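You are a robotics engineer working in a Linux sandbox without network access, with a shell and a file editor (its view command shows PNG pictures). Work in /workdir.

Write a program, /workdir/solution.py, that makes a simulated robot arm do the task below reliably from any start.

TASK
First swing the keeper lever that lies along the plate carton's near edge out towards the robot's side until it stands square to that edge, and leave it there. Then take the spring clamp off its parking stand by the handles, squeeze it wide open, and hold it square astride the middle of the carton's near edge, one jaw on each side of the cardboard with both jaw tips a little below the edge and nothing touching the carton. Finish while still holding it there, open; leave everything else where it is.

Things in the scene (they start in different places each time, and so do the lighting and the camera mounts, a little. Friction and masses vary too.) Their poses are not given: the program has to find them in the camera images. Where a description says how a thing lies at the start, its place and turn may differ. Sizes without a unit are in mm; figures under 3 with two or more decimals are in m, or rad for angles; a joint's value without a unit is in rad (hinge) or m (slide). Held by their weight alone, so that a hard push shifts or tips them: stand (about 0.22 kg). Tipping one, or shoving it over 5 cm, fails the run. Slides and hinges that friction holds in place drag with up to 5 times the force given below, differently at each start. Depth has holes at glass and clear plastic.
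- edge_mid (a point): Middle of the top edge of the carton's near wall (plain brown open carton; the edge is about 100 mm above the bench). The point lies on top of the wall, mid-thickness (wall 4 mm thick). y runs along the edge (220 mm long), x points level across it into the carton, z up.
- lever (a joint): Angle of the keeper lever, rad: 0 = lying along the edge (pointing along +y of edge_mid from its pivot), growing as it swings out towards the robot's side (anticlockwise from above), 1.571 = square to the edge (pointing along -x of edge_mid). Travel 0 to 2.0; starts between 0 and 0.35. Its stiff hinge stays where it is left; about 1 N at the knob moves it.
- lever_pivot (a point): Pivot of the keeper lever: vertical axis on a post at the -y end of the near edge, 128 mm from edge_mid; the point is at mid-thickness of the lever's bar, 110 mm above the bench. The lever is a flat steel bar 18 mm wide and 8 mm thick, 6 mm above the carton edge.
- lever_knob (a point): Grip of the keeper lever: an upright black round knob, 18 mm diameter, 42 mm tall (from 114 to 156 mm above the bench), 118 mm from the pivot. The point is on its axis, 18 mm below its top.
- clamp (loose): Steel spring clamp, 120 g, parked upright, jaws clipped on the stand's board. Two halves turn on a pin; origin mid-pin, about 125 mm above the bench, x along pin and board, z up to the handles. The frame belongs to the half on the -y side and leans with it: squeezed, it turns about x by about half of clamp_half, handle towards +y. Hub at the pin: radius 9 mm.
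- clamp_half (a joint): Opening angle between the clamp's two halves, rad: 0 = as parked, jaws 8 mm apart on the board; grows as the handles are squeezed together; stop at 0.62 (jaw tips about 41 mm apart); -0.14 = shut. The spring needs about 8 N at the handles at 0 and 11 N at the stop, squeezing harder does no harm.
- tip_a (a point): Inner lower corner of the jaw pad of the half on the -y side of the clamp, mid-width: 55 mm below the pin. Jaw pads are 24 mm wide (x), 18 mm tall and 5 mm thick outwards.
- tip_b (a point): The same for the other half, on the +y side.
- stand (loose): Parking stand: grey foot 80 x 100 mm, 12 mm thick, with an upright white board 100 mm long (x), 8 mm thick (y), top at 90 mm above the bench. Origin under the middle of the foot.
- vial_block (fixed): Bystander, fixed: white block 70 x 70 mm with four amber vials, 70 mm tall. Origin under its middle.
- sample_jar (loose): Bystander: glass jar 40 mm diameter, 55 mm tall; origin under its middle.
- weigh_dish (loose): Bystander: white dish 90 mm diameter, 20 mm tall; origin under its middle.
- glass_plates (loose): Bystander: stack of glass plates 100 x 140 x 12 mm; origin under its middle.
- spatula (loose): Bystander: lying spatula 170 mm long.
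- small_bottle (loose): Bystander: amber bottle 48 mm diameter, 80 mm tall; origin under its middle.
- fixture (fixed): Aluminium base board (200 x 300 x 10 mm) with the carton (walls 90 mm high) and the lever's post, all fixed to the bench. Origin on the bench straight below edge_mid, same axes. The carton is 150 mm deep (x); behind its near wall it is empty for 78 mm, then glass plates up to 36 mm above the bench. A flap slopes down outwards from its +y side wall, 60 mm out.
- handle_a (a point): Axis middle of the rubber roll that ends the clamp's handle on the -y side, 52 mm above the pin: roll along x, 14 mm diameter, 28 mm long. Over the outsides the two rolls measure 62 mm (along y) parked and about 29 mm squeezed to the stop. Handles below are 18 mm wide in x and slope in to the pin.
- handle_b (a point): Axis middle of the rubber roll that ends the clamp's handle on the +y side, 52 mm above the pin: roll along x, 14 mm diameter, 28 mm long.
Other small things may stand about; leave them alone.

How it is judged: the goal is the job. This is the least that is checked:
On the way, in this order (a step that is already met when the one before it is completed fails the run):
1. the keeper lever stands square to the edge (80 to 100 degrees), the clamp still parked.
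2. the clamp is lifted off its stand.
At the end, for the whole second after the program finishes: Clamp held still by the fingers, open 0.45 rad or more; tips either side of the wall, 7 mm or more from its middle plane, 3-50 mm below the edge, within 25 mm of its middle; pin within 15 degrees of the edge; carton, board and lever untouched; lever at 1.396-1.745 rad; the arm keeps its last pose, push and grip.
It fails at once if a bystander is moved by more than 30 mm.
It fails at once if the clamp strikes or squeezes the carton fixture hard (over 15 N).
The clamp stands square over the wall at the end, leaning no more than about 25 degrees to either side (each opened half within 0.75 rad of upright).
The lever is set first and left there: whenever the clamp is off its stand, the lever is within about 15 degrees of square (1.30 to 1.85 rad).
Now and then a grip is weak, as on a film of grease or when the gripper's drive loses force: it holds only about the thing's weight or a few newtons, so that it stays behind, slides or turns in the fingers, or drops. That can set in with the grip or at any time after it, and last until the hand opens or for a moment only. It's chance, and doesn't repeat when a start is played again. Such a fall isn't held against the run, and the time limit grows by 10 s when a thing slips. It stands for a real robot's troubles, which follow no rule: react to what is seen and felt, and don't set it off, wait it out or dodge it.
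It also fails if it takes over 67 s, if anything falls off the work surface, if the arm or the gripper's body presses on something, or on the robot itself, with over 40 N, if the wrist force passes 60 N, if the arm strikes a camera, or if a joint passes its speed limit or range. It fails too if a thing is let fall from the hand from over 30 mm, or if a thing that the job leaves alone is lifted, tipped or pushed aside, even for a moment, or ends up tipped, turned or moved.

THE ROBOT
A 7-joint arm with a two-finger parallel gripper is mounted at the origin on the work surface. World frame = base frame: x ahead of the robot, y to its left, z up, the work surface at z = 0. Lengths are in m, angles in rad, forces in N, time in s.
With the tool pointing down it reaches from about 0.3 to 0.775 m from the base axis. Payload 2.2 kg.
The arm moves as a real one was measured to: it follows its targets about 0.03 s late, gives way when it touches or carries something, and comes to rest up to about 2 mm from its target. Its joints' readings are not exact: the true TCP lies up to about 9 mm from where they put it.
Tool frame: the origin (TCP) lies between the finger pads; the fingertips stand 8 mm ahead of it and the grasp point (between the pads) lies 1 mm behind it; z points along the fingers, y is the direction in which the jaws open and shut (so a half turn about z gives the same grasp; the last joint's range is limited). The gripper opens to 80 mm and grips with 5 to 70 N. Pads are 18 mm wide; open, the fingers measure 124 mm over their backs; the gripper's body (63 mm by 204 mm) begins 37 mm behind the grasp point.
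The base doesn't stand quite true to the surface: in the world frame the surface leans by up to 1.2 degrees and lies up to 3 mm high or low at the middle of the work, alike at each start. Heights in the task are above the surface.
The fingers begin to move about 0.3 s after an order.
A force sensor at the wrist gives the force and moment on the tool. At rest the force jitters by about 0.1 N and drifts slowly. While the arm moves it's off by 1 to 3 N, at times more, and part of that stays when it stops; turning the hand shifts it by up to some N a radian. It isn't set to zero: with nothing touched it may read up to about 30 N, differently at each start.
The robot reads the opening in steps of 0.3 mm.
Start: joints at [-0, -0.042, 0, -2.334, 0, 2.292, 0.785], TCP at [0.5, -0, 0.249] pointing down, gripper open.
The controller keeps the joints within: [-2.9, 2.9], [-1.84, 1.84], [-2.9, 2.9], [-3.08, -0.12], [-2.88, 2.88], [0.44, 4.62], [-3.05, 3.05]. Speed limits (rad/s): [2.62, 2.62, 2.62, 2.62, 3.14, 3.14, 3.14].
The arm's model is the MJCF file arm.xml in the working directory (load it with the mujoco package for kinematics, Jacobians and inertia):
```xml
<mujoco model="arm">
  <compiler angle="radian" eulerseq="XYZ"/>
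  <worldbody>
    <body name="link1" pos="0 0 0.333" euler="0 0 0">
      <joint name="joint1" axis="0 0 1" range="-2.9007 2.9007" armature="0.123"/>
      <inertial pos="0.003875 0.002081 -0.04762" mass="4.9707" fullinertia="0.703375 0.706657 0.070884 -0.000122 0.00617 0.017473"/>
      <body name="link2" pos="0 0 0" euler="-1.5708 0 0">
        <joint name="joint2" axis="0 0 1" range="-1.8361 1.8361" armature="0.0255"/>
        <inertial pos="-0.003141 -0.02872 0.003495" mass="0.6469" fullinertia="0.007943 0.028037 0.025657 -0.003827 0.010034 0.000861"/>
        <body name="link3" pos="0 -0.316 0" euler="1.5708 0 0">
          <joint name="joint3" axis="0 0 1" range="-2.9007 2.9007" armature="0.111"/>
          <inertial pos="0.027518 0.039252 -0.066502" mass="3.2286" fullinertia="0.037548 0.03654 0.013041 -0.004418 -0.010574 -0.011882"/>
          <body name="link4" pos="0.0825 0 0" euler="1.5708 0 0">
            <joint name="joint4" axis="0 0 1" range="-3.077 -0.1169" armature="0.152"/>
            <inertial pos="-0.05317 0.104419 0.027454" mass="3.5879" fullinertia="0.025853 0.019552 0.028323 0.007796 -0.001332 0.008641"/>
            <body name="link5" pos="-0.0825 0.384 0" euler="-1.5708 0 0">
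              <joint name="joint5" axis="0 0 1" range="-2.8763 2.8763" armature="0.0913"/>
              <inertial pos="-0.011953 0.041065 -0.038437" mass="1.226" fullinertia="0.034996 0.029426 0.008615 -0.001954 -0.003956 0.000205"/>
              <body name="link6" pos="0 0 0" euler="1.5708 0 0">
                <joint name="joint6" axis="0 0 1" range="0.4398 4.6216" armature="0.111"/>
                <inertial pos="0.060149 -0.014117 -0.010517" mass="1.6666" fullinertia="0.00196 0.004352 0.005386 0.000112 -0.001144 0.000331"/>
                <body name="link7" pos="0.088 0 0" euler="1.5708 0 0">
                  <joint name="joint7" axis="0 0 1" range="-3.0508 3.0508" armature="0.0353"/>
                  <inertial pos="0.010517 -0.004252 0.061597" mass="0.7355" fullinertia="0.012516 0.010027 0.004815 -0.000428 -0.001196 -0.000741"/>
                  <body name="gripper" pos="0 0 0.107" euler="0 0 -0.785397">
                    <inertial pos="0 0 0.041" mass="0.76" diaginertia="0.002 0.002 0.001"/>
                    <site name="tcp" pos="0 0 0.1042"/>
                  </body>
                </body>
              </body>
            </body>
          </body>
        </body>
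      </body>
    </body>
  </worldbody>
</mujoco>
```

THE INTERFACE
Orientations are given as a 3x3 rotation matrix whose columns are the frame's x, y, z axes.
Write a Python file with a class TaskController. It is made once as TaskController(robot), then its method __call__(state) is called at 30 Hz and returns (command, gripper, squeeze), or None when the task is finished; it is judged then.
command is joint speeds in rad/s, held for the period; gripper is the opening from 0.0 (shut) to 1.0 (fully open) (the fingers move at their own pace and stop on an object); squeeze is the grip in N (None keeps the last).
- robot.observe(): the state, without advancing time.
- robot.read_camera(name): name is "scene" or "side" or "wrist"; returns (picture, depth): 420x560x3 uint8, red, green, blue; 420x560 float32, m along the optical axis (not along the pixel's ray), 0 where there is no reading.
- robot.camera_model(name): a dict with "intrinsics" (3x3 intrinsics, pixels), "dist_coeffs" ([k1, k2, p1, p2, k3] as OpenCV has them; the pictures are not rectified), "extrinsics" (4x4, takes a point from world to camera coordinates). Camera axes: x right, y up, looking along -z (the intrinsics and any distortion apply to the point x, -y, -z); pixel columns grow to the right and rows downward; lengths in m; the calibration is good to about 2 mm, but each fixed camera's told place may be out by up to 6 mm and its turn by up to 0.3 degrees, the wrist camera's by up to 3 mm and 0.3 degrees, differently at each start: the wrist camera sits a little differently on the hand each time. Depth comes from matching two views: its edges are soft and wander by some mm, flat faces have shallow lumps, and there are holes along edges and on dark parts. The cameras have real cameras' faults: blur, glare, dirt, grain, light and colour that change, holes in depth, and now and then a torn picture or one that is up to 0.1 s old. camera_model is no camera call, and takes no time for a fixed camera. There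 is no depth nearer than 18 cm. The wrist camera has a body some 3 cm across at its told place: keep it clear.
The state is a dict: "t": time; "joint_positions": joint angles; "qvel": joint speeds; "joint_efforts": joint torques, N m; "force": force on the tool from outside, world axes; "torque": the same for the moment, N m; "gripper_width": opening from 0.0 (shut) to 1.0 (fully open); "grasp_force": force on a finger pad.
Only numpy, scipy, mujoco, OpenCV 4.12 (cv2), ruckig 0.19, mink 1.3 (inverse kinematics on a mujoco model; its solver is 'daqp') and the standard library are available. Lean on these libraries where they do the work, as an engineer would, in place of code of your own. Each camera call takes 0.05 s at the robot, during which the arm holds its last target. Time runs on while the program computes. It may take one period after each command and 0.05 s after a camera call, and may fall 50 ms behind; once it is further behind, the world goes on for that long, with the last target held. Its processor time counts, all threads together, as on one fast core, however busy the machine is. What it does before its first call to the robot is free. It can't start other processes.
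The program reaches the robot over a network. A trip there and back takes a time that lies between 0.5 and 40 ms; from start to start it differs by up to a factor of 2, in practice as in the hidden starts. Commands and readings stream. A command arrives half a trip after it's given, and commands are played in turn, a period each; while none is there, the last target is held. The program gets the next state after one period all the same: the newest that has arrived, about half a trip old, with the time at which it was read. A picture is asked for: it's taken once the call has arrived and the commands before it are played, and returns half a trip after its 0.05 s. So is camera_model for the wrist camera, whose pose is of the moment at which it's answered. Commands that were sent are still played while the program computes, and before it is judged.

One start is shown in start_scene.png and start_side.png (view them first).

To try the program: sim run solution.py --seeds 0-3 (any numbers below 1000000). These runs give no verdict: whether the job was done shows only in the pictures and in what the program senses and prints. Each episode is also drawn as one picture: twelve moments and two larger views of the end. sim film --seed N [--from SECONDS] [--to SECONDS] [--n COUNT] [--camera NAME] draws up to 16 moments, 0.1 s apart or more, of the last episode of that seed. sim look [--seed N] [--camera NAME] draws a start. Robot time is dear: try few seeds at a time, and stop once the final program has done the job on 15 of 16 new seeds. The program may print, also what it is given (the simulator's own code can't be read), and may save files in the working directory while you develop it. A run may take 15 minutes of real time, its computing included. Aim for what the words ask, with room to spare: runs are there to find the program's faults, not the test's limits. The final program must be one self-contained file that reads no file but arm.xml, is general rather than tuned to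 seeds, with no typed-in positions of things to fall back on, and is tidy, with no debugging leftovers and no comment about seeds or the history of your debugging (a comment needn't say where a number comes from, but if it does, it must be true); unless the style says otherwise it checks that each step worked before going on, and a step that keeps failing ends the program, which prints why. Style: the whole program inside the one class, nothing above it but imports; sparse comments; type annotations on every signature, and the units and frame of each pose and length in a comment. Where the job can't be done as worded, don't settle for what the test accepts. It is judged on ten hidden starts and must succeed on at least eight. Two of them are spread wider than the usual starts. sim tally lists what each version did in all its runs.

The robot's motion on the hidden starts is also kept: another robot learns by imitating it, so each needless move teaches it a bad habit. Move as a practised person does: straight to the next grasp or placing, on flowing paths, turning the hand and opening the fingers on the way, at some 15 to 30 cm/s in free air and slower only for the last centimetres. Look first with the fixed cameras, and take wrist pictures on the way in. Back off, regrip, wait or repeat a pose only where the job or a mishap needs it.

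View /workdir/start_scene.png

View /workdir/start_side.png

```bash
cd /workdir; ls -la; sim --help; sim run --help; sim look --help; sim film --help; nproc; python -V
```

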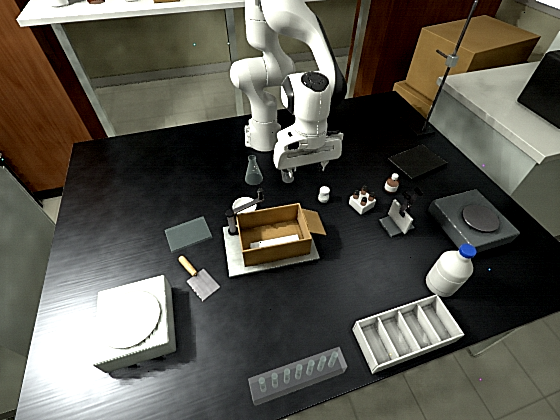

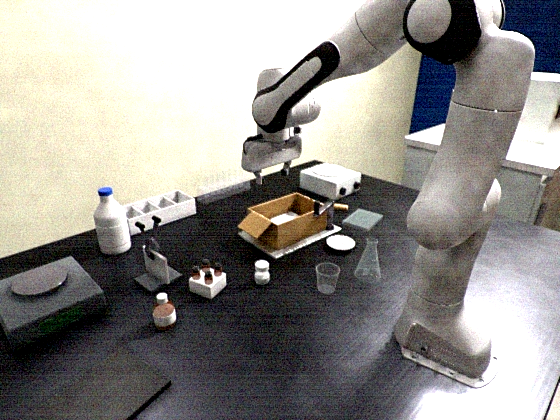

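```text
total 804
drwxr-xr-x  3 agent agent   4096 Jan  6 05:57 .
drwxr-xr-x 23 root  root    4096 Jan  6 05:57 ..
-rw-r--r--  1 agent agent   2539 Jan  1  1970 arm.xml
drwxr-xr-x  2 agent agent   4096 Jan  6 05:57 pics
-rw-r--r--  1 agent agent 368908 Jan  1  1970 start_scene.png
-rw-r--r--  1 agent agent 432940 Jan  1  1970 start_side.png
usage: sim [-h] {run,look,film,tally} ...

positional arguments:
  {run,look,film,tally}

options:
  -h, --help            show this help message and exit
usage: sim run [-h] [--seeds SEEDS] [--film] program

positional arguments:
  program

options:
  -h, --help     show this help message and exit
  --seeds SEEDS
  --film
usage: sim look [-h] [--seed SEED] [--camera CAMERA]

options:
  -h, --help       show this help message and exit
  --seed SEED
  --camera CAMERA
usage: sim film [-h] [--seed SEED] [--from START] [--to STOP] [--n N]
                [--camera CAMERA]

options:
  -h, --help       show this help message and exit
  --seed SEED
  --from START
  --to STOP
  --n N
  --camera CAMERA
4
Python 3.13.15
```

```bash
cd /workdir; mkdir -p data dev; cat > dev/grab.py <<'E'
import numpy as np, pickle, time, os
class TaskController:
    def __init__(s, robot):
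        s.r=robot; d={}
        d['s0']=robot.observe()
        for c in ('scene','side','wrist'):
            d[c]=[robot.read_camera(c) for _ in range(2)]
            d[c+'_m']=robot.camera_model(c)
        d['s1']=robot.observe()
        n=len([f for f in os.listdir('/workdir/data') if f.startswith('g')])
        pickle.dump(d,open(f'/workdir/data/g{n}.pkl','wb'))
        print(n,d['s0'],d['s1']['t'],[d[c+'_m'] for c in ('scene','side','wrist')])
    def __call__(s,st): return None
E
sim run dev/grab.py --seeds 0; ls pics data; sim tally
```

```text
seed 0: ran (1.7 s)
  peaks (forces smoothed over 0.04 s; joint_speed as a share of its limit): {'wrist_N': 0.03, 'joint_speed': 0.0}
  printed:
    0 {'t': 0.0, 'joint_positions': array([-1.13038279e-04, -4.25567584e-02,  1.29580180e-04, -2.33585790e+00,
           -1.82778798e-06,  2.29224734e+00,  7.85418535e-01]), 'qvel': array([-1.40894617e-03, -6.45409068e-04, -1.64746288e-03, -2.69935799e-05,
            5.85473099e-04,  2.51178584e-03,  5.40623637e-05]), 'joint_efforts': array([ -0.46676321, -26.62947697,  -0.51490386,  21.61178114,
             0.49012523,   2.51808045,  -0.0693629 ]), 'force': array([  7.90536811,  15.19882651, -25.45833395]), 'torque': array([ 0.27335697, -0.19395084, -0.03403101]), 'grasp_force': 0.0, 'gripper_width': 1.0008819875776398} 0.3917 [{'intrinsics': array([[308.14583333,   0.        , 287.41583333],
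           [  0.        , 308.14583333, 203.27583333],
           [  0.        ,   0.        ,   1.        ]]), 'dist_coeffs': array([0., 0., 0., 0., 0.]), 'extrinsics': array([[ 0.36895104,  0.9293172 ,  0.01564224, -0.1542951 ],
           [-0.70275976,  0.26791161,  0.65905393,  0.28912436],
           [ 0.60827941, -0.25415137,  0.751933  , -1.45823019],
           [ 0.        ,  0.        ,  0.        ,  1.        ]])}, {'intrinsics': array([[378.23625,   0.     , 281.32   ],
           [  0.     , 377.85125, 210.3925 ],
           [  0.     ,   0.     ,   1.     ]]), 'dist_coeffs': array([-5.334e-02,  6.130e-02,  9.000e-05,  2.300e-04, -2.032e-02]), 'extrinsics': array([[-0.70380898, -0.71030701,  0.01081042,  0.32992616],
           [ 0.32041207, -0.30382558,  0.89723248, -0.29080031],
           [-0.63402604,  0.63494407,  0.44142612, -0.85300318],
           [ 0.        ,  0.        ,  0.        ,  1.        ]])}, {'intrinsics': array([[381.815  ,   0.     , 282.7375 ],
           [  0.     , 381.29   , 211.29375],
           [  0.     ,   0.     ,   1.     ]]), 'dist_coeffs': array([-0.05506,  0.06144, -0.00035,  0.00123, -0.02112]), 'extrinsics': array([[ 7.20957878e-04, -9.99999622e-01,  4.85172773e-04,
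             1.22299044e-02],
           [ 9.44908581e-01,  5.22425974e-04, -3.27333928e-01,
            -4.30656802e-01],
           [ 3.27333550e-01,  6.94437891e-04,  9.44908601e-01,
            -5.01886543e-01],
           [ 0.00000000e+00,  0.00000000e+00,  0.00000000e+00,
             1.00000000e+00]])}]
1 run
data:
g0.pkl

pics:
version 1, dev/grab.py: 1 runs, on seeds 0; peak wrist force 0 N, highest fall 0 mm, largest shift of a thing to be left alone 0 mm
The program as it stands hasn't run.
```

```bash
cd /workdir; sim run dev/grab.py --seeds 1-7 | grep -E "^seed|    [0-9] " | cut -c1-60; ls data pics; cat > dev/v.py <<'E'
import pickle,cv2,numpy as np,sys
rows=[]
for n in range(8):
    d=pickle.load(open(f'data/g{n}.pkl','rb'))
    rows.append(np.hstack([d[c][0][0][...,::-1] for c in ('scene','side','wrist')]))
    for c in ('scene','side','wrist'):
        print(n,c,np.linalg.inv(d[c+'_m']['extrinsics'])[:3,3].round(3),end=' ')
    print(d['s0']['t'],d['s1']['t'])
cv2.imwrite('pics/a.png',np.vstack(rows[:4]));cv2.imwrite('pics/b.png',np.vstack(rows[4:]))
d=pickle.load(open(f'data/g0.pkl','rb'))
cv2.imwrite('pics/c.png',np.hstack([cv2.applyColorMap(np.clip(d[c][0][1]/s*255,0,255).astype('u1'),cv2.COLORMAP_TURBO) for c,s in (('scene',1.8),('side',1.5),('wrist',.6))]))
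E
python dev/v.py
```

View /workdir/pics/a.png

View /workdir/pics/b.png

View /workdir/pics/c.png

```text
seed 1: ran (1.72 s)
    4 {'t': 0.0, 'joint_positions': array([-1.01320838e-04, 
seed 2: ran (1.72 s)
    1 {'t': 0.0, 'joint_positions': array([-8.55491845e-05, 
seed 3: ran (1.71 s)
    2 {'t': 0.0, 'joint_positions': array([-9.69137029e-05, 
seed 4: ran (1.71 s)
    3 {'t': 0.0, 'joint_positions': array([-9.85594434e-05, 
seed 5: ran (1.71 s)
    6 {'t': 0.0, 'joint_positions': array([-9.60309665e-05, 
seed 6: ran (1.71 s)
    7 {'t': 0.0, 'joint_positions': array([-1.14090893e-04, 
seed 7: ran (1.7 s)
    5 {'t': 0.0, 'joint_positions': array([-1.09797224e-04, 
data:
g0.pkl
g1.pkl
g2.pkl
g3.pkl
g4.pkl
g5.pkl
g6.pkl
g7.pkl

pics:
0 scene [ 1.147 -0.305  0.908] 0 side [-0.215  0.688  0.634] 0 wrist [0.571 0.013 0.333] 0.0 0.3917
1 scene [ 1.166 -0.298  0.894] 1 side [-0.219  0.705  0.67 ] 1 wrist [0.571 0.013 0.333] 0.0 0.4083
2 scene [ 1.166 -0.314  0.895] 2 side [-0.236  0.711  0.635] 2 wrist [0.571 0.013 0.333] 0.0 0.4
3 scene [ 1.163 -0.289  0.895] 3 side [-0.2    0.674  0.662] 3 wrist [0.571 0.013 0.333] 0.0 0.4
4 scene [ 1.15  -0.325  0.87 ] 4 side [-0.216  0.702  0.649] 4 wrist [0.571 0.013 0.333] 0.0 0.4083
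5 scene [ 1.141 -0.321  0.869] 5 side [-0.234  0.683  0.654] 5 wrist [0.571 0.013 0.333] 0.0 0.3917
6 scene [ 1.153 -0.317  0.894] 6 side [-0.233  0.698  0.654] 6 wrist [0.571 0.013 0.333] 0.0 0.4
7 scene [ 1.149 -0.31   0.901] 7 side [-0.215  0.688  0.647] 7 wrist [0.571 0.013 0.333] 0.0 0.4
```

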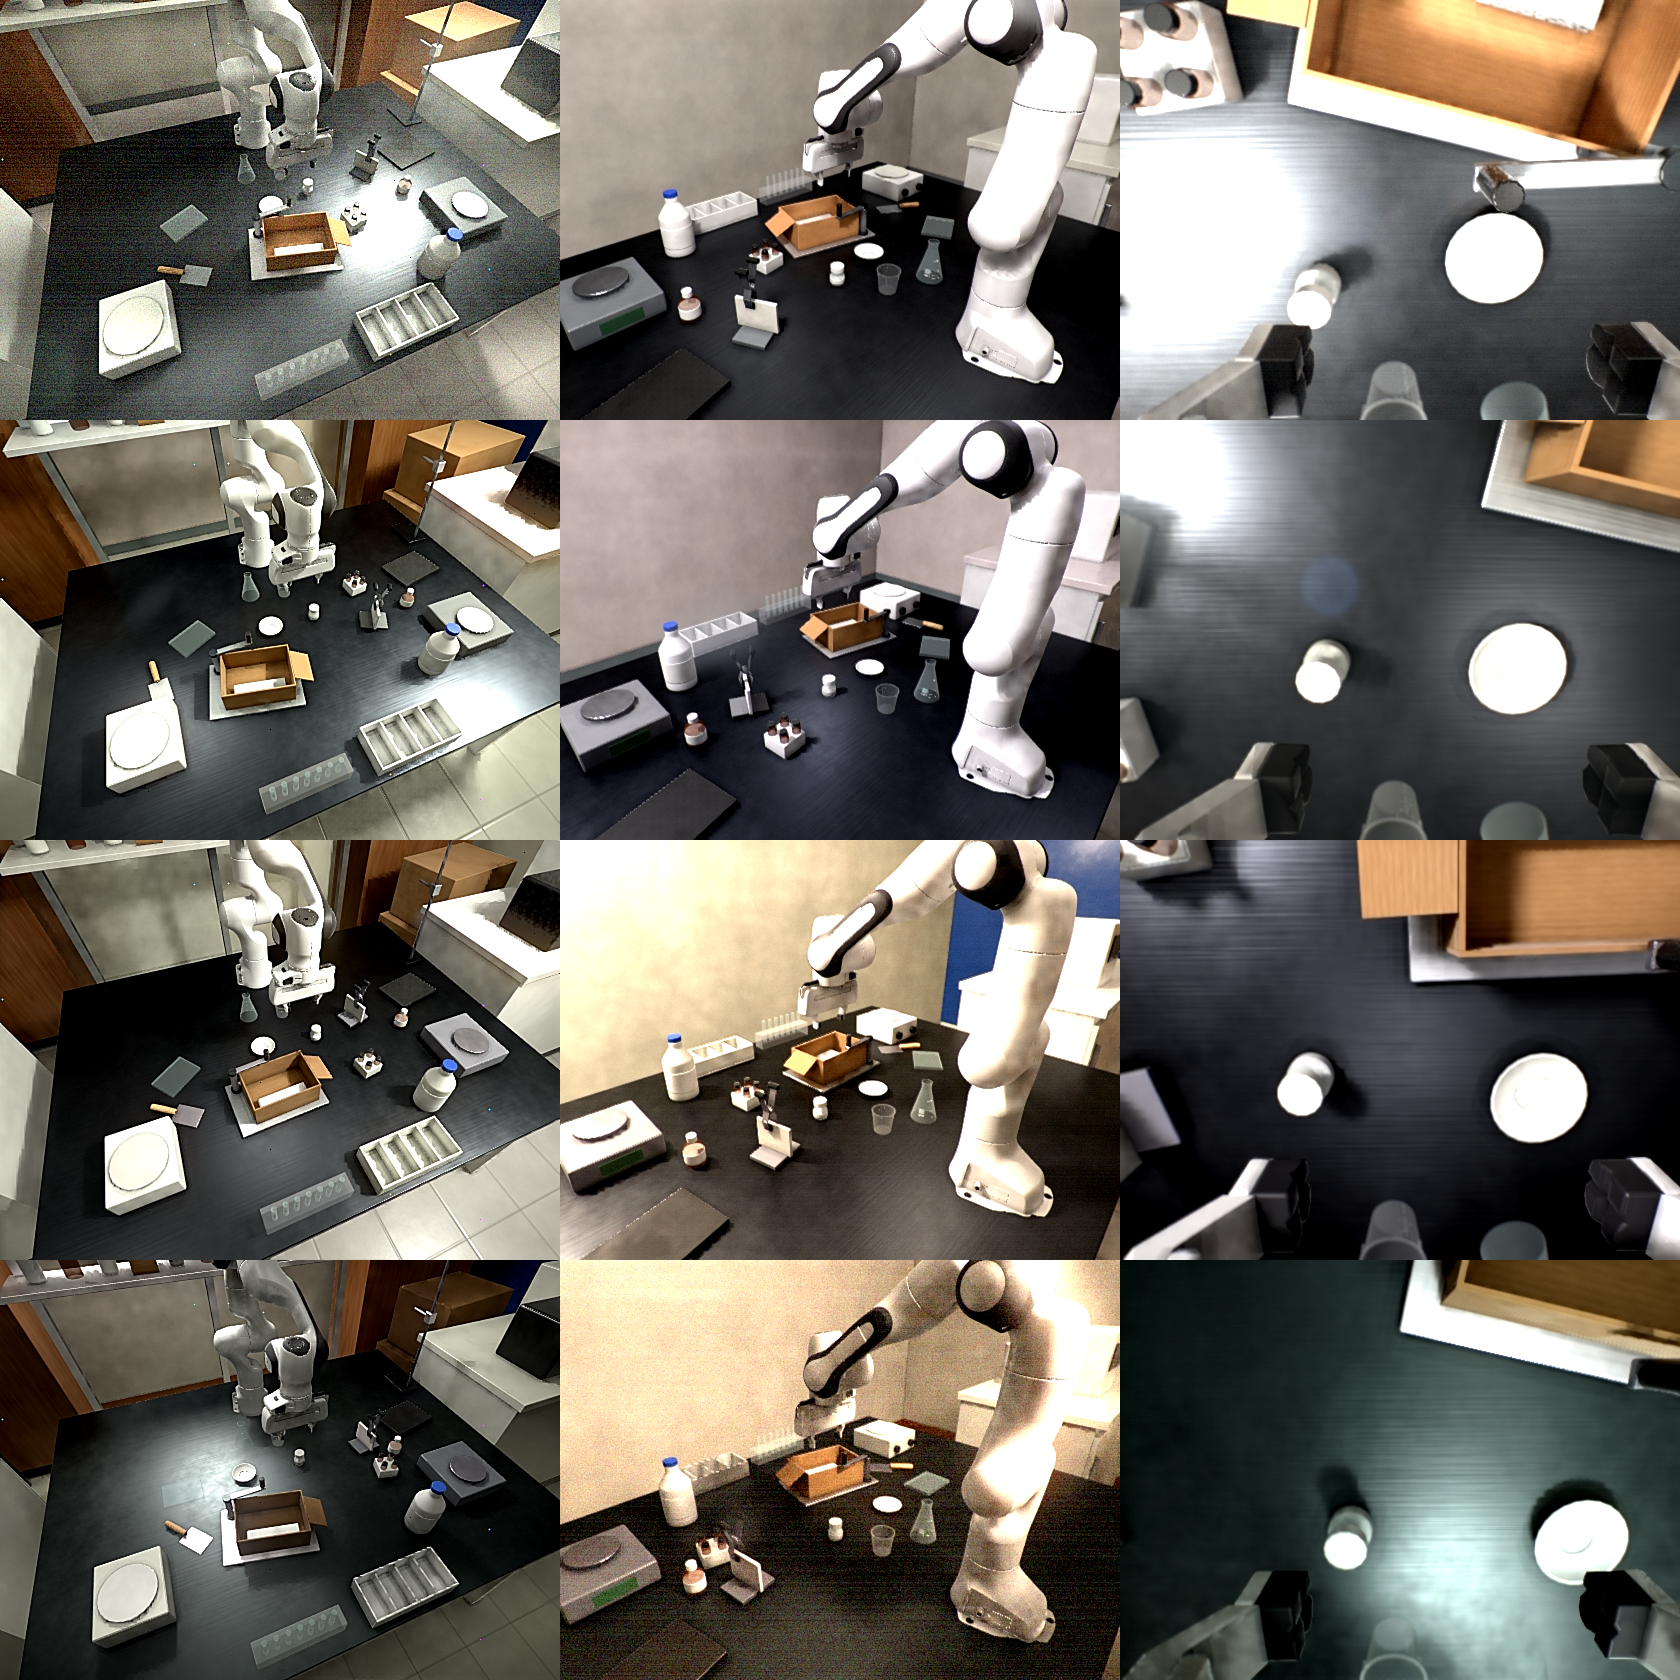

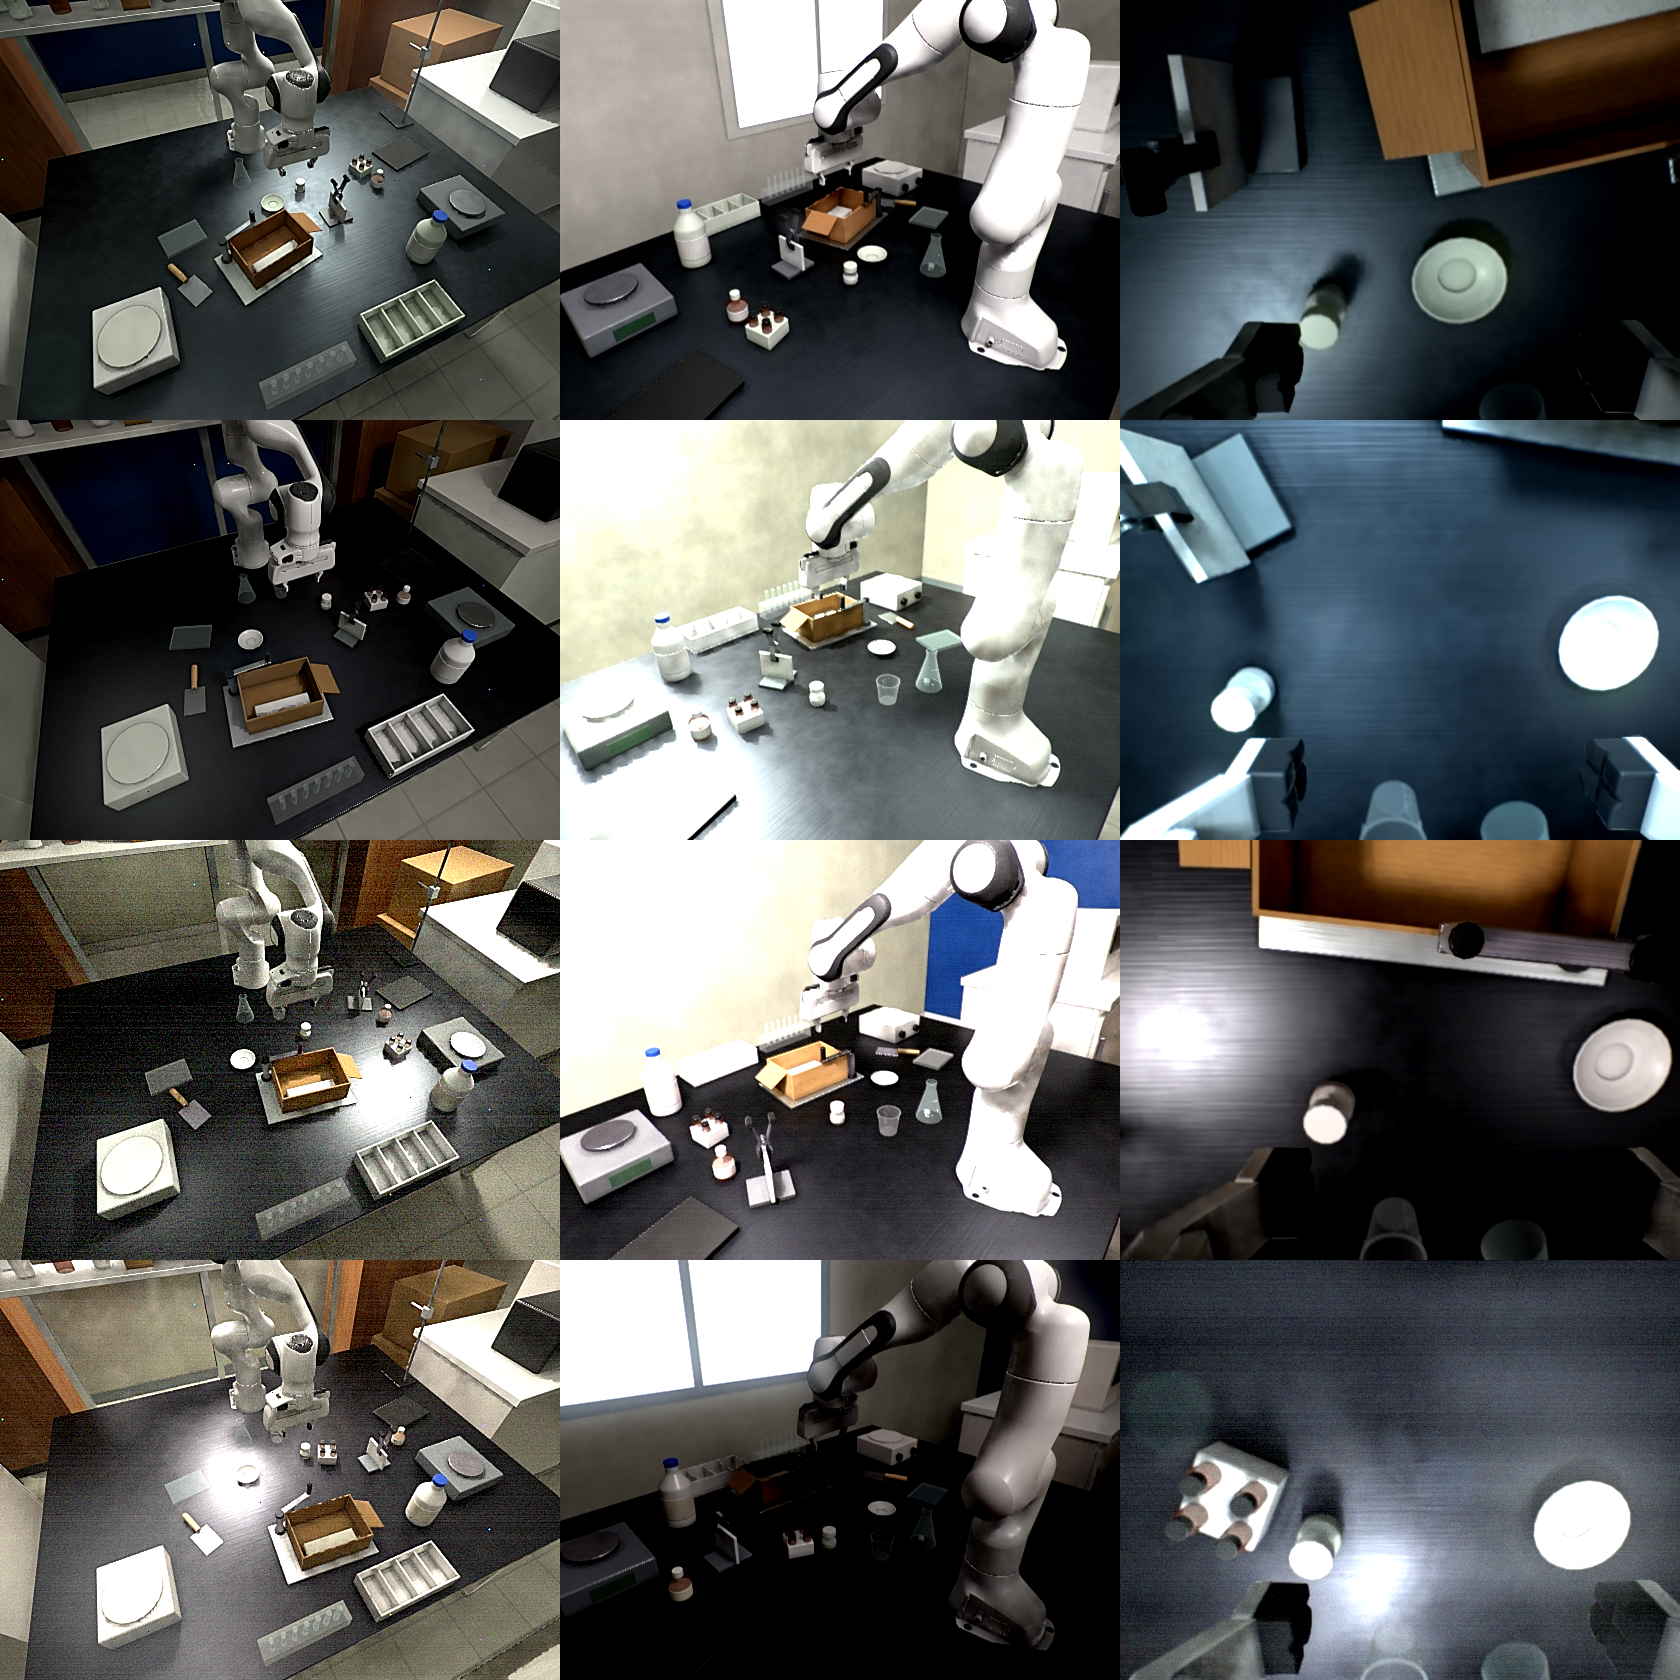

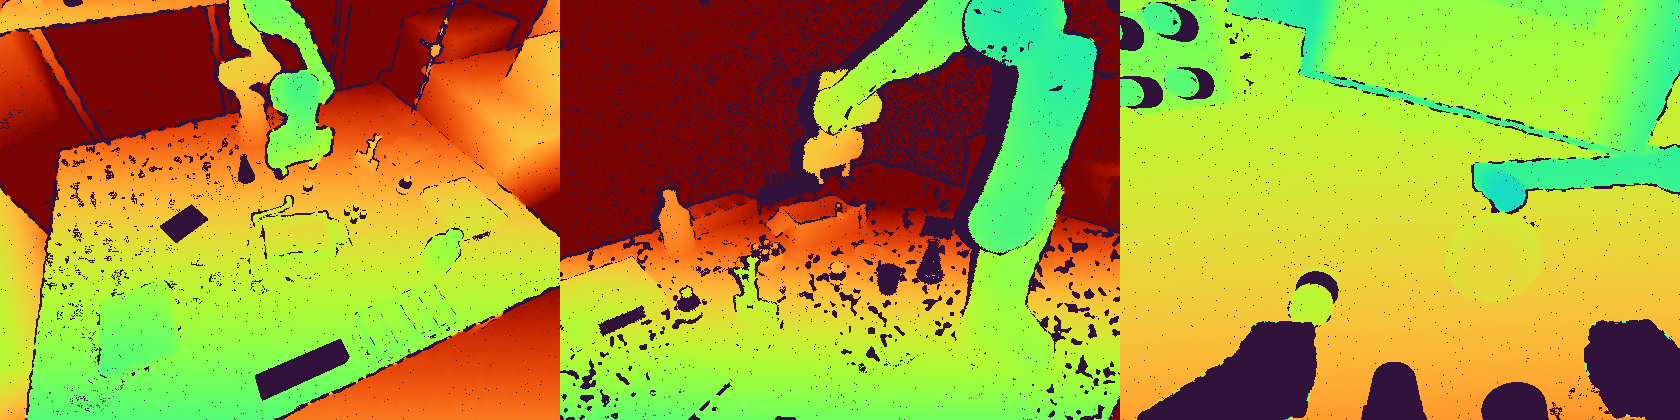

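```bash
cd /workdir; cat > dev/u.py <<'E'
import pickle,cv2,numpy as np
def cloud(depth,m,step=1):
    v,u=np.mgrid[0:420:step,0:560:step]
    uv=np.stack([u,v],-1).reshape(-1,1,2).astype(np.float64)
    r=cv2.undistortPoints(uv,m['intrinsics'],m['dist_coeffs']).reshape(-1,2)
    z=depth[::step,::step].ravel()
    P=np.stack([r[:,0]*z,-r[:,1]*z,-z],1)
    T=np.linalg.inv(m['extrinsics'])
    return (P@T[:3,:3].T+T[:3,3])[z>0]
def plane(P):
    Q=P[(abs(P[:,2])<.03)&(P[:,0]>.2)&(P[:,0]<.9)&(abs(P[:,1])<.5)]
    k=np.ones(len(Q),bool)
    for th in (.012,.006,.004,.003):
        A=np.c_[Q[:,:2],np.ones(len(Q))];c=np.linalg.lstsq(A[k],Q[k,2],rcond=None)[0];r=Q[:,2]-A@c;k=abs(r)<th
    return c,r[k].std()
def top(P,x0,x1,y0,y1,res,zmax=.2,rad=1):
    im=np.zeros((int((x1-x0)/res),int((y1-y0)/res),3),'u1')
    P=P[(P[:,2]<zmax)&(P[:,0]>x0)&(P[:,0]<x1)&(P[:,1]>y0)&(P[:,1]<y1)];P=P[np.argsort(P[:,2])]
    col=cv2.applyColorMap(np.clip(P[:,2]/zmax*255,0,255).astype('u1')[:,None],cv2.COLORMAP_TURBO)[:,0]
    i=((x1-P[:,0])/res).astype(int);j=((y1-P[:,1])/res).astype(int)
    for a in range(rad):
      for b in range(rad):
        im[np.clip(i+a,0,im.shape[0]-1),np.clip(j+b,0,im.shape[1]-1)]=col
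    return im
E
cat > dev/v2.py <<'E'
from u import *
rows=[]
for n in range(8):
    d=pickle.load(open(f'data/g{n}.pkl','rb'));r=[]
    for c in ('scene','side','wrist'):
        P=cloud(d[c][0][1],d[c+'_m']);pl,s=plane(P);print(n,c,pl.round(4),round(s,4),'z at .55,0: %.4f'%(pl@[.55,0,1]))
        P[:,2]-=P[:,:2]@pl[:2]+pl[2]
        if c!='wrist': r.append(top(P,.25,.9,-.35,.55,.0012,rad=2))
    rows.append(np.hstack(r))
cv2.imwrite('pics/a.png',np.vstack(rows[:3]));cv2.imwrite('pics/b.png',np.vstack(rows[4:7]))
E
python dev/v2.py
```

View /workdir/pics/a.png

View /workdir/pics/b.png

```text
0 scene [-0.0153  0.0206  0.0174] 0.0015 z at .55,0: 0.0090
0 side [-0.0141  0.0192 -0.0003] 0.0015 z at .55,0: -0.0080
0 wrist [-0.0021  0.0085  0.0005] 0.0016 z at .55,0: -0.0006
1 scene [-0.0101  0.022   0.0054] 0.0015 z at .55,0: -0.0001
1 side [-0.0065  0.0186  0.0058] 0.0015 z at .55,0: 0.0023
1 wrist [-0.0229  0.0091  0.0067] 0.0008 z at .55,0: -0.0059
2 scene [-0.0095  0.0147  0.0026] 0.0015 z at .55,0: -0.0026
2 side [-0.009   0.0114  0.0103] 0.0015 z at .55,0: 0.0054
2 wrist [-0.0237  0.0133  0.0087] 0.0008 z at .55,0: -0.0044
3 scene [-0.0137  0.0177  0.0133] 0.0015 z at .55,0: 0.0058
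3 side [-0.0117  0.0191  0.0001] 0.0015 z at .55,0: -0.0063
3 wrist [-0.0244  0.0125  0.0068] 0.0008 z at .55,0: -0.0067
4 scene [-0.01    0.0197  0.0013] 0.0015 z at .55,0: -0.0042
4 side [-0.0129  0.0141  0.0057] 0.0015 z at .55,0: -0.0014
4 wrist [-0.0239  0.0126  0.0079] 0.0008 z at .55,0: -0.0052
5 scene [-0.0136  0.0173  0.0101] 0.0015 z at .55,0: 0.0026
5 side [-0.0105  0.016   0.0043] 0.0015 z at .55,0: -0.0014
5 wrist [-0.026   0.0106  0.0105] 0.0008 z at .55,0: -0.0038
6 scene [-0.0133  0.0149  0.0071] 0.0015 z at .55,0: -0.0002
6 side [-0.0074  0.0199  0.0043] 0.0015 z at .55,0: 0.0002
6 wrist [-0.0217  0.0102  0.006 ] 0.0008 z at .55,0: -0.0059
7 scene [-0.0087  0.0168  0.01  ] 0.0015 z at .55,0: 0.0052
7 side [-0.0063  0.0157  0.0104] 0.0015 z at .55,0: 0.0069
7 wrist [-0.0246  0.0133  0.0103] 0.0008 z at .55,0: -0.0033
```

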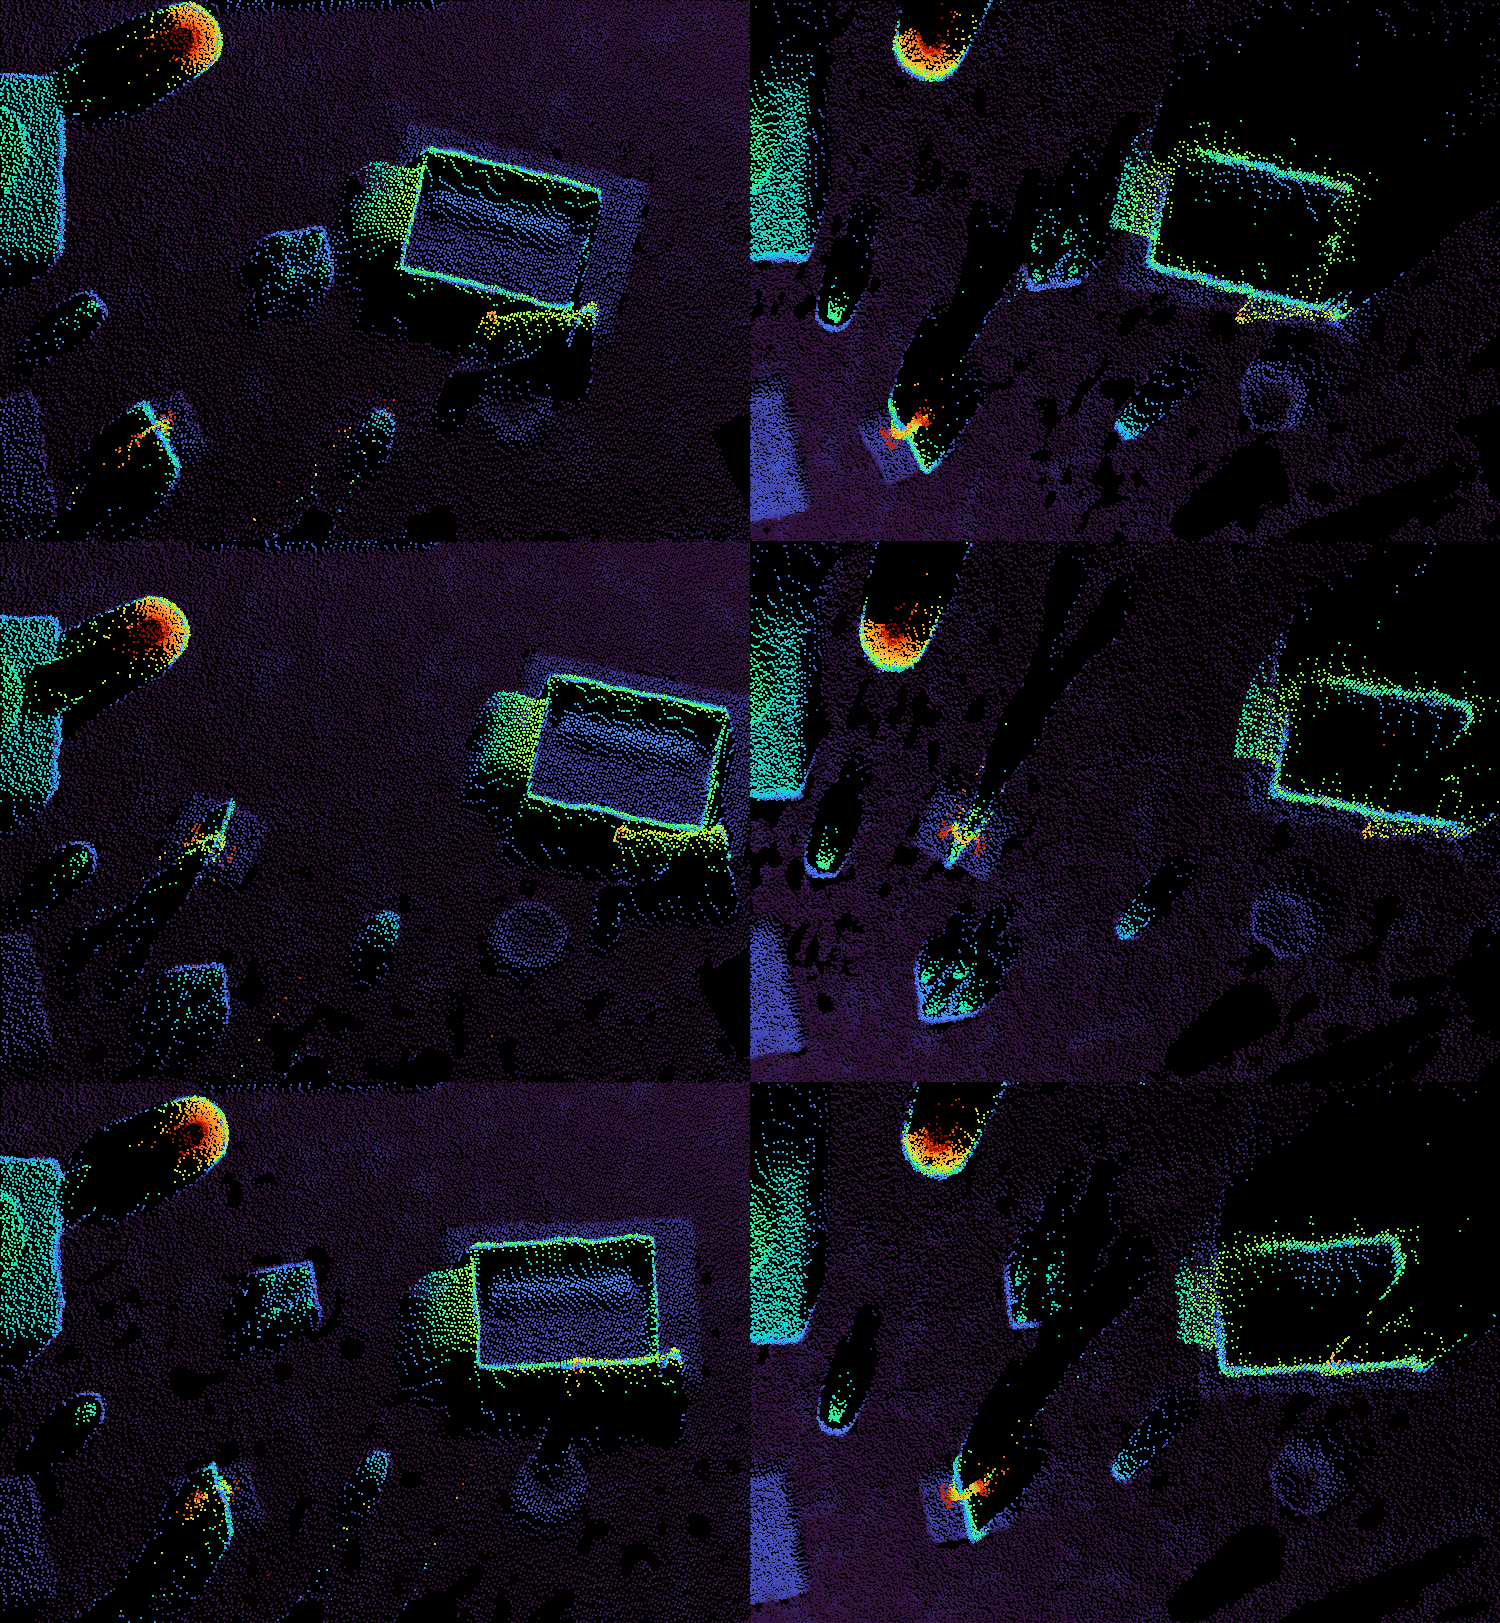

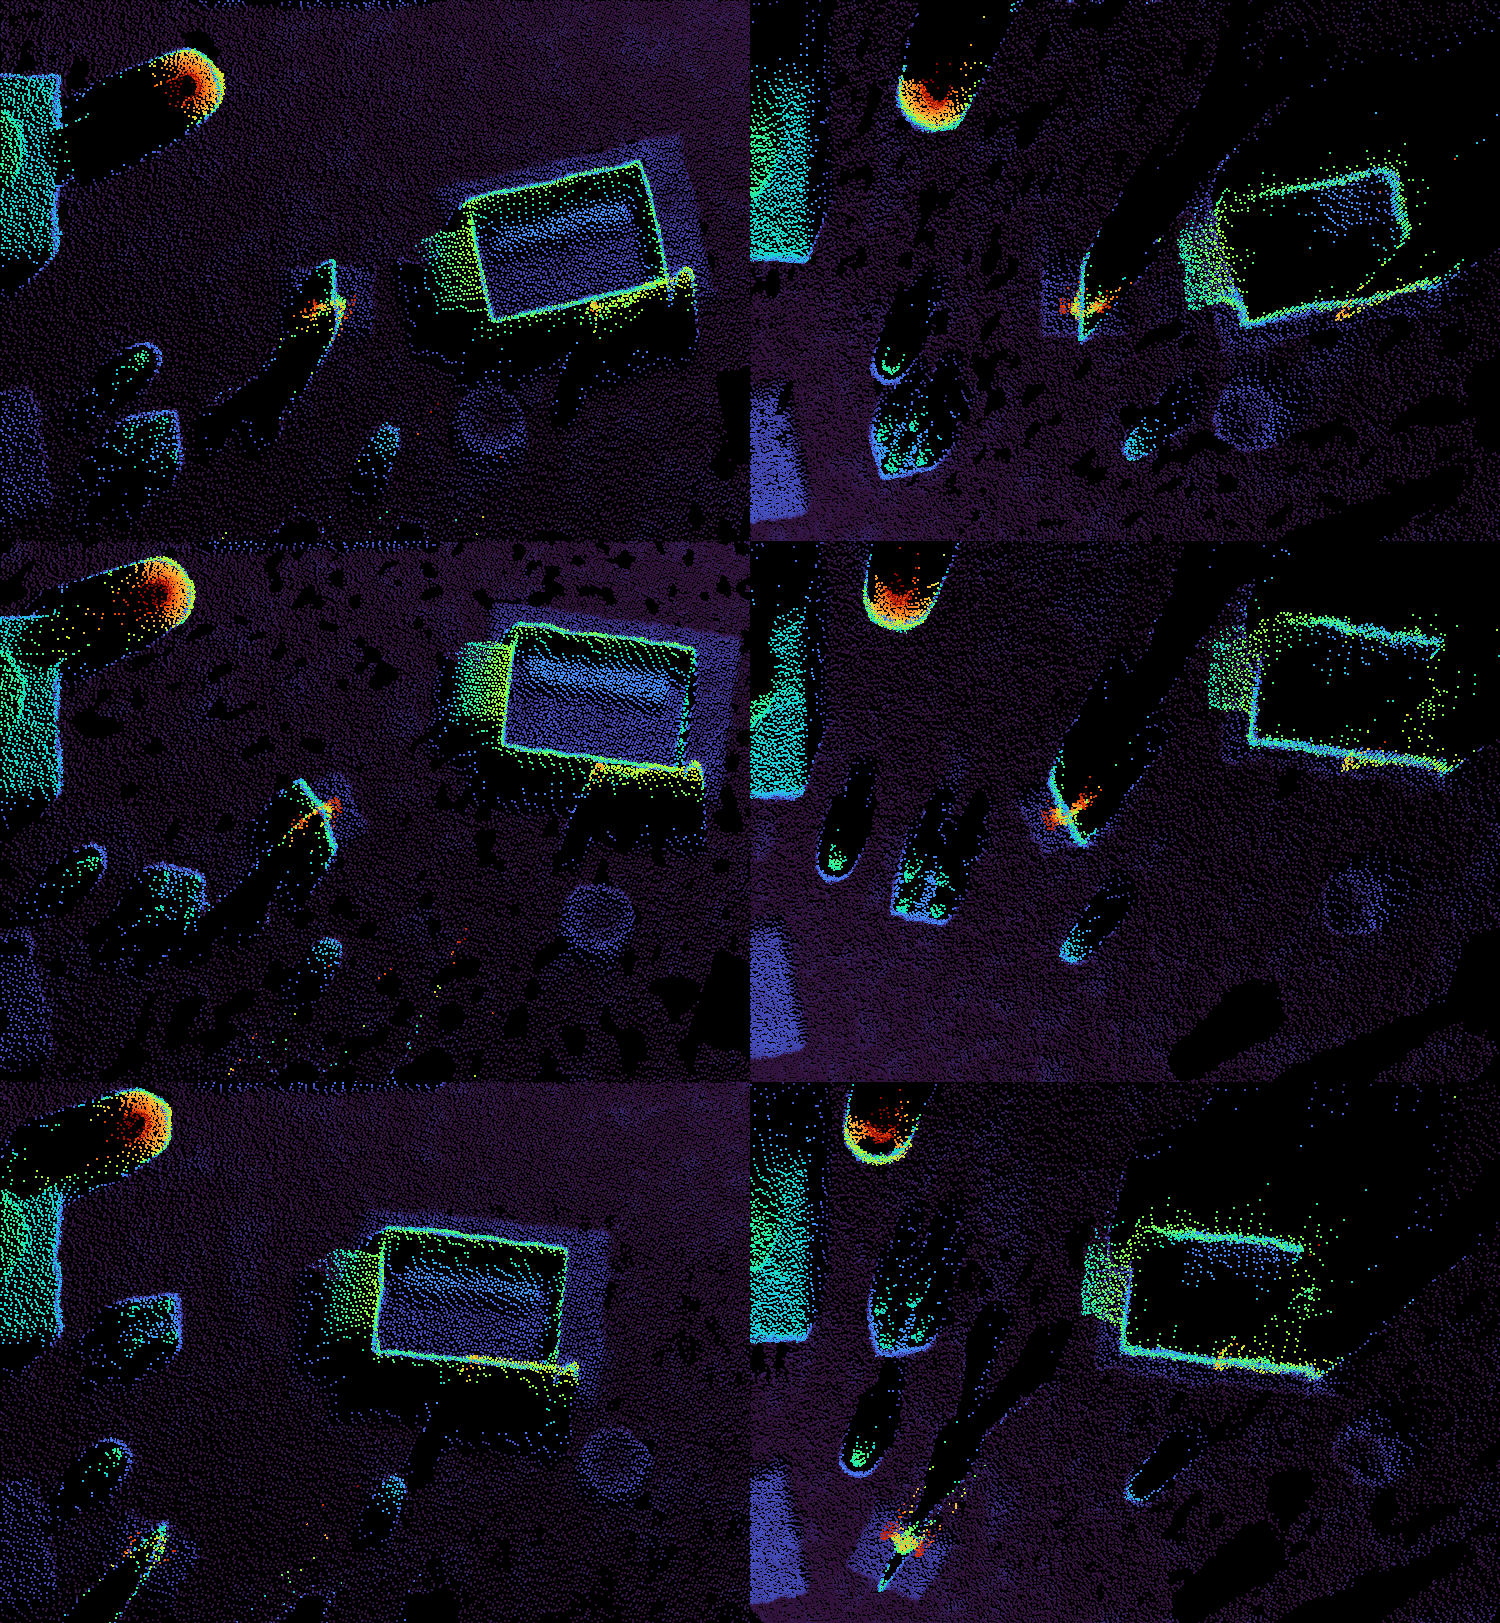

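```bash
cd /workdir; cat > dev/core.py <<'E'
from collections.abc import Callable, Generator
from typing import Any

import cv2
import mink
import mujoco
import numpy as np
import ruckig
from scipy import ndimage
from scipy.interpolate import BSpline
from scipy.spatial import cKDTree
from scipy.spatial.transform import Rotation, Slerp


class Core:
    DT = 1 / 30
    def __init__(self, robot):
        self.robot = robot
        self.model = mujoco.MjModel.from_xml_path("arm.xml")
        self.target = mink.Configuration(self.model)
        self.actual = mink.Configuration(self.model)
        self.reach = mink.FrameTask("tcp", "site", 1.0, 0.3)
        self.posture = mink.PostureTask(self.model, 2e-3)
        self.rays = {}
        self.rng = np.random.default_rng(0)
        if robot is None: return
        self.state = robot.observe()
        self.target.update(self.state["joint_positions"])
        self.posture.set_target(self.state["joint_positions"])
        self.opening, self.squeeze = 1.0, 20.0
        self.steps = self.job()
    def __call__(self, state):
        self.state = state
        v = next(self.steps, None)
        return None if v is None else (v, self.opening, self.squeeze)
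    @staticmethod
    def pose(x=0., y=0., z=0., yaw=0., roll=0., pitch=0.):
        T = np.eye(4); T[:3,:3] = Rotation.from_euler("xyz", [roll,pitch,yaw]).as_matrix(); T[:3,3] = x,y,z
        return T
    @staticmethod
    def apply(T, P): return P @ T[:3,:3].T + T[:3,3]
    def tcp(self, q=None):
        self.actual.update(self.state["joint_positions"] if q is None else q)
        return self.actual.get_transform_frame_to_world("tcp","site").as_matrix()
    def aim(self): return self.target.get_transform_frame_to_world("tcp","site").as_matrix()
    def track(self, T):
        q0 = self.target.q.copy()
        self.reach.set_target(mink.SE3.from_matrix(T))
        for _ in range(2):
            self.target.integrate_inplace(mink.solve_ik(self.target,[self.reach,self.posture],self.DT,"daqp",damping=1e-4), self.DT)
        v = (self.target.q-q0)/self.DT
        v /= max(1, abs(v).max()/2.2)
        self.target.update(q0+v*self.DT)
        return v
    def move(self, T, speed=.25):
        A = self.aim()
        sl = Slerp([0,1], Rotation.from_matrix([A[:3,:3],T[:3,:3]]))
        ang = Rotation.from_matrix(A[:3,:3].T@T[:3,:3]).magnitude()
        n = int(max(.5, 1.6*np.linalg.norm(T[:3,3]-A[:3,3])/speed, ang/1.0)*30)
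        for i in range(1,n+1):
            s=i/n; s=s**3*(10-15*s+6*s*s)
            X=np.eye(4); X[:3,:3]=sl(min(s,1)).as_matrix(); X[:3,3]=A[:3,3]+s*(T[:3,3]-A[:3,3])
            yield self.track(X)
    def wait(self,t):
        for _ in range(round(t*30)): yield np.zeros(7)
    def cloud(self, name, depth, m):
        if name not in self.rays:
            uv = np.mgrid[0:420,0:560][::-1].reshape(2,-1).T.astype(np.float32)
            r = cv2.undistortPoints(uv[:,None], m["intrinsics"], m["dist_coeffs"])[:,0]
            self.rays[name] = np.c_[r[:,0], -r[:,1], -np.ones(len(r),np.float32)]
        z = depth.ravel(); k = z>0
        return self.apply(np.linalg.inv(m["extrinsics"]), self.rays[name][k]*z[k,None])
    def bench(self, P):
        Q = P[(abs(P[:,2])<.035)&(np.hypot(P[:,0]-.55,P[:,1])<.55)]
        Q = Q[self.rng.integers(len(Q),size=2500)]
        A = np.c_[Q[:,:2],np.ones(len(Q))]
        tri = self.rng.integers(len(Q),size=(100,3))
        c = (np.linalg.pinv(A[tri])@Q[tri,2:])[...,0]
        c = c[np.argmax((abs(c@A.T-Q[:,2])<.002).sum(1)*(np.hypot(c[:,0],c[:,1])<.05))]
        for _ in range(3):
            k = abs(A@c-Q[:,2])<.003
            c = np.linalg.lstsq(A[k],Q[k,2],rcond=None)[0]
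        return self.pose(z=c[2],roll=c[1],pitch=-c[0])
    def find_carton(self, P):
        res=.004; org=np.array([.1,-.7])
        Q=P[(P[:,2]>.07)&(P[:,2]<.105)]
        H=np.histogram2d(Q[:,0],Q[:,1],(225,350),((.1,1.),(-.7,.7)))[0]
        H=(H>0).astype(np.float32)
        g=np.mgrid[-40:41,-40:41]*res
        best=(-1e9,)
        for yaw in np.radians(np.arange(-90,90,5)):
            x=g[0]*np.cos(yaw)+g[1]*np.sin(yaw); y=g[1]*np.cos(yaw)-g[0]*np.sin(yaw)
            d=np.maximum(abs(x)-.073,abs(y)-.108)
            K=(np.exp(-(d/.008)**2)-.35*(abs(d)<.03)*(abs(d)>.012)).astype(np.float32)
            S=cv2.filter2D(H,-1,K,borderType=cv2.BORDER_CONSTANT)
            i=np.unravel_index(S.argmax(),S.shape)
            if S[i]>best[0]: best=(S[i],org+(np.array(i)+.5)*res,yaw)
        s,c,yaw=best
        if c@[np.cos(yaw),np.sin(yaw)]<0: yaw+=np.pi
        return self.pose(*c,yaw=yaw)@self.pose(x=-.073), s
    def find_stand(self,P,F):
        L=self.apply(np.linalg.inv(F),P)
        P=P[(P[:,2]>.03)&(P[:,2]<.23)&(np.hypot(P[:,0],P[:,1])>.22)&(np.hypot(P[:,0],P[:,1])<.85)&~((L[:,0]>-.07)&(L[:,0]<.17)&(abs(L[:,1]+.015)<.135))]
        hi=P[(P[:,2]>.11)&(P[:,2]<.19)]
        H=np.histogram2d(hi[:,0],hi[:,1],(180,340),((0,.9),(-.85,.85)))[0]
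        H=ndimage.gaussian_filter(H,3)
        out=[]
        for i in np.argwhere((H==ndimage.maximum_filter(H,9))&(H>.08)):
            c=(i+.5)*.005+[0,-.85]
            Q=P[np.hypot(*(P[:,:2]-c).T)<.07]-[*c,0]
            Q=Q[::len(Q)//600+1]
            yaw=np.radians(np.arange(-90,90,5))[:,None]
            x=abs(Q[:,0]*np.cos(yaw)+Q[:,1]*np.sin(yaw)); y=abs(Q[:,1]*np.cos(yaw)-Q[:,0]*np.sin(yaw));z=Q[:,2]
            board=(x<.058)&(y<.012)&(z<.095); cl=(x<.022)&(y<.02+.4*np.maximum(z-.125,0))&(z>.095)&(z<.19)
            sc=np.sqrt(board.mean(1)*cl.mean(1))*2*(board|cl).mean(1)
            out.append((sc.max(),c,yaw[sc.argmax(),0],len(Q)))
        out.sort(key=lambda o:-o[0])
        return self.pose(*out[0][1],yaw=out[0][2]),out
E
cat > dev/t1.py <<'E'
from core import *
import pickle,time
for n in range(8):
    d=pickle.load(open(f'data/g{n}.pkl','rb'));c=Core(None);Ps=[]
    t=time.time()
    for k in('scene','side'):
        P=c.cloud(k,d[k][0][1],d[k+'_m']);B=c.bench(P);Ps.append(c.apply(np.linalg.inv(B),P))
    P=np.vstack(Ps);t1=time.time();F,s=c.find_carton(P);t2=time.time();S,o=c.find_stand(P,F)
    print(n,F[:2,3].round(3),np.degrees(np.arctan2(F[1,0],F[0,0])).round(),round(s),[(round(float(a),2),b.round(3).tolist(),round(np.degrees(y)),m) for a,b,y,m in o[:3]],np.round([t1-t,t2-t1,time.time()-t2],3))
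E
OMP_NUM_THREADS=1 python dev/t1.py
```

```text
0 [ 0.555 -0.027] -15.0 322 [(0.8, [0.388, 0.363], 30, 590), (0.74, [0.128, 0.788], -45, 46), (0.18, [0.408, 0.093], -25, 221)] [0.118 0.124 0.034]
1 [ 0.574 -0.185] -10.0 353 [(0.72, [0.542, 0.303], -30, 593), (0.69, [0.763, 0.363], -60, 369), (0.53, [0.128, 0.788], -70, 33)] [0.076 0.122 0.033]
2 [ 0.557 -0.128] 5.0 376 [(0.57, [0.402, 0.303], 25, 475)] [0.068 0.121 0.03 ]
3 [ 0.582 -0.121] -10.0 335 [(0.64, [0.778, 0.318], -70, 478), (0.54, [0.442, 0.343], 5, 452)] [0.072 0.123 0.02 ]
4 [ 0.534 -0.139] 10.0 377 [(0.77, [0.128, 0.793], -70, 42), (0.73, [0.528, 0.152], -10, 494), (0.31, [0.768, 0.328], -65, 475)] [0.064 0.122 0.025]
5 [ 0.641 -0.156] -5.0 329 [(0.94, [0.128, 0.783], -60, 44), (0.83, [0.572, 0.172], 20, 443)] [0.073 0.12  0.025]
6 [ 0.565 -0.004] -5.0 358 [(0.79, [0.122, 0.783], -60, 37), (0.7, [0.348, 0.368], -25, 352)] [0.074 0.123 0.035]
7 [0.685 0.008] -5.0 401 [(0.67, [0.128, 0.788], -65, 56), (0.66, [0.558, 0.328], 0, 532), (0.52, [0.768, 0.333], -65, 515)] [0.067 0.12  0.018]
```

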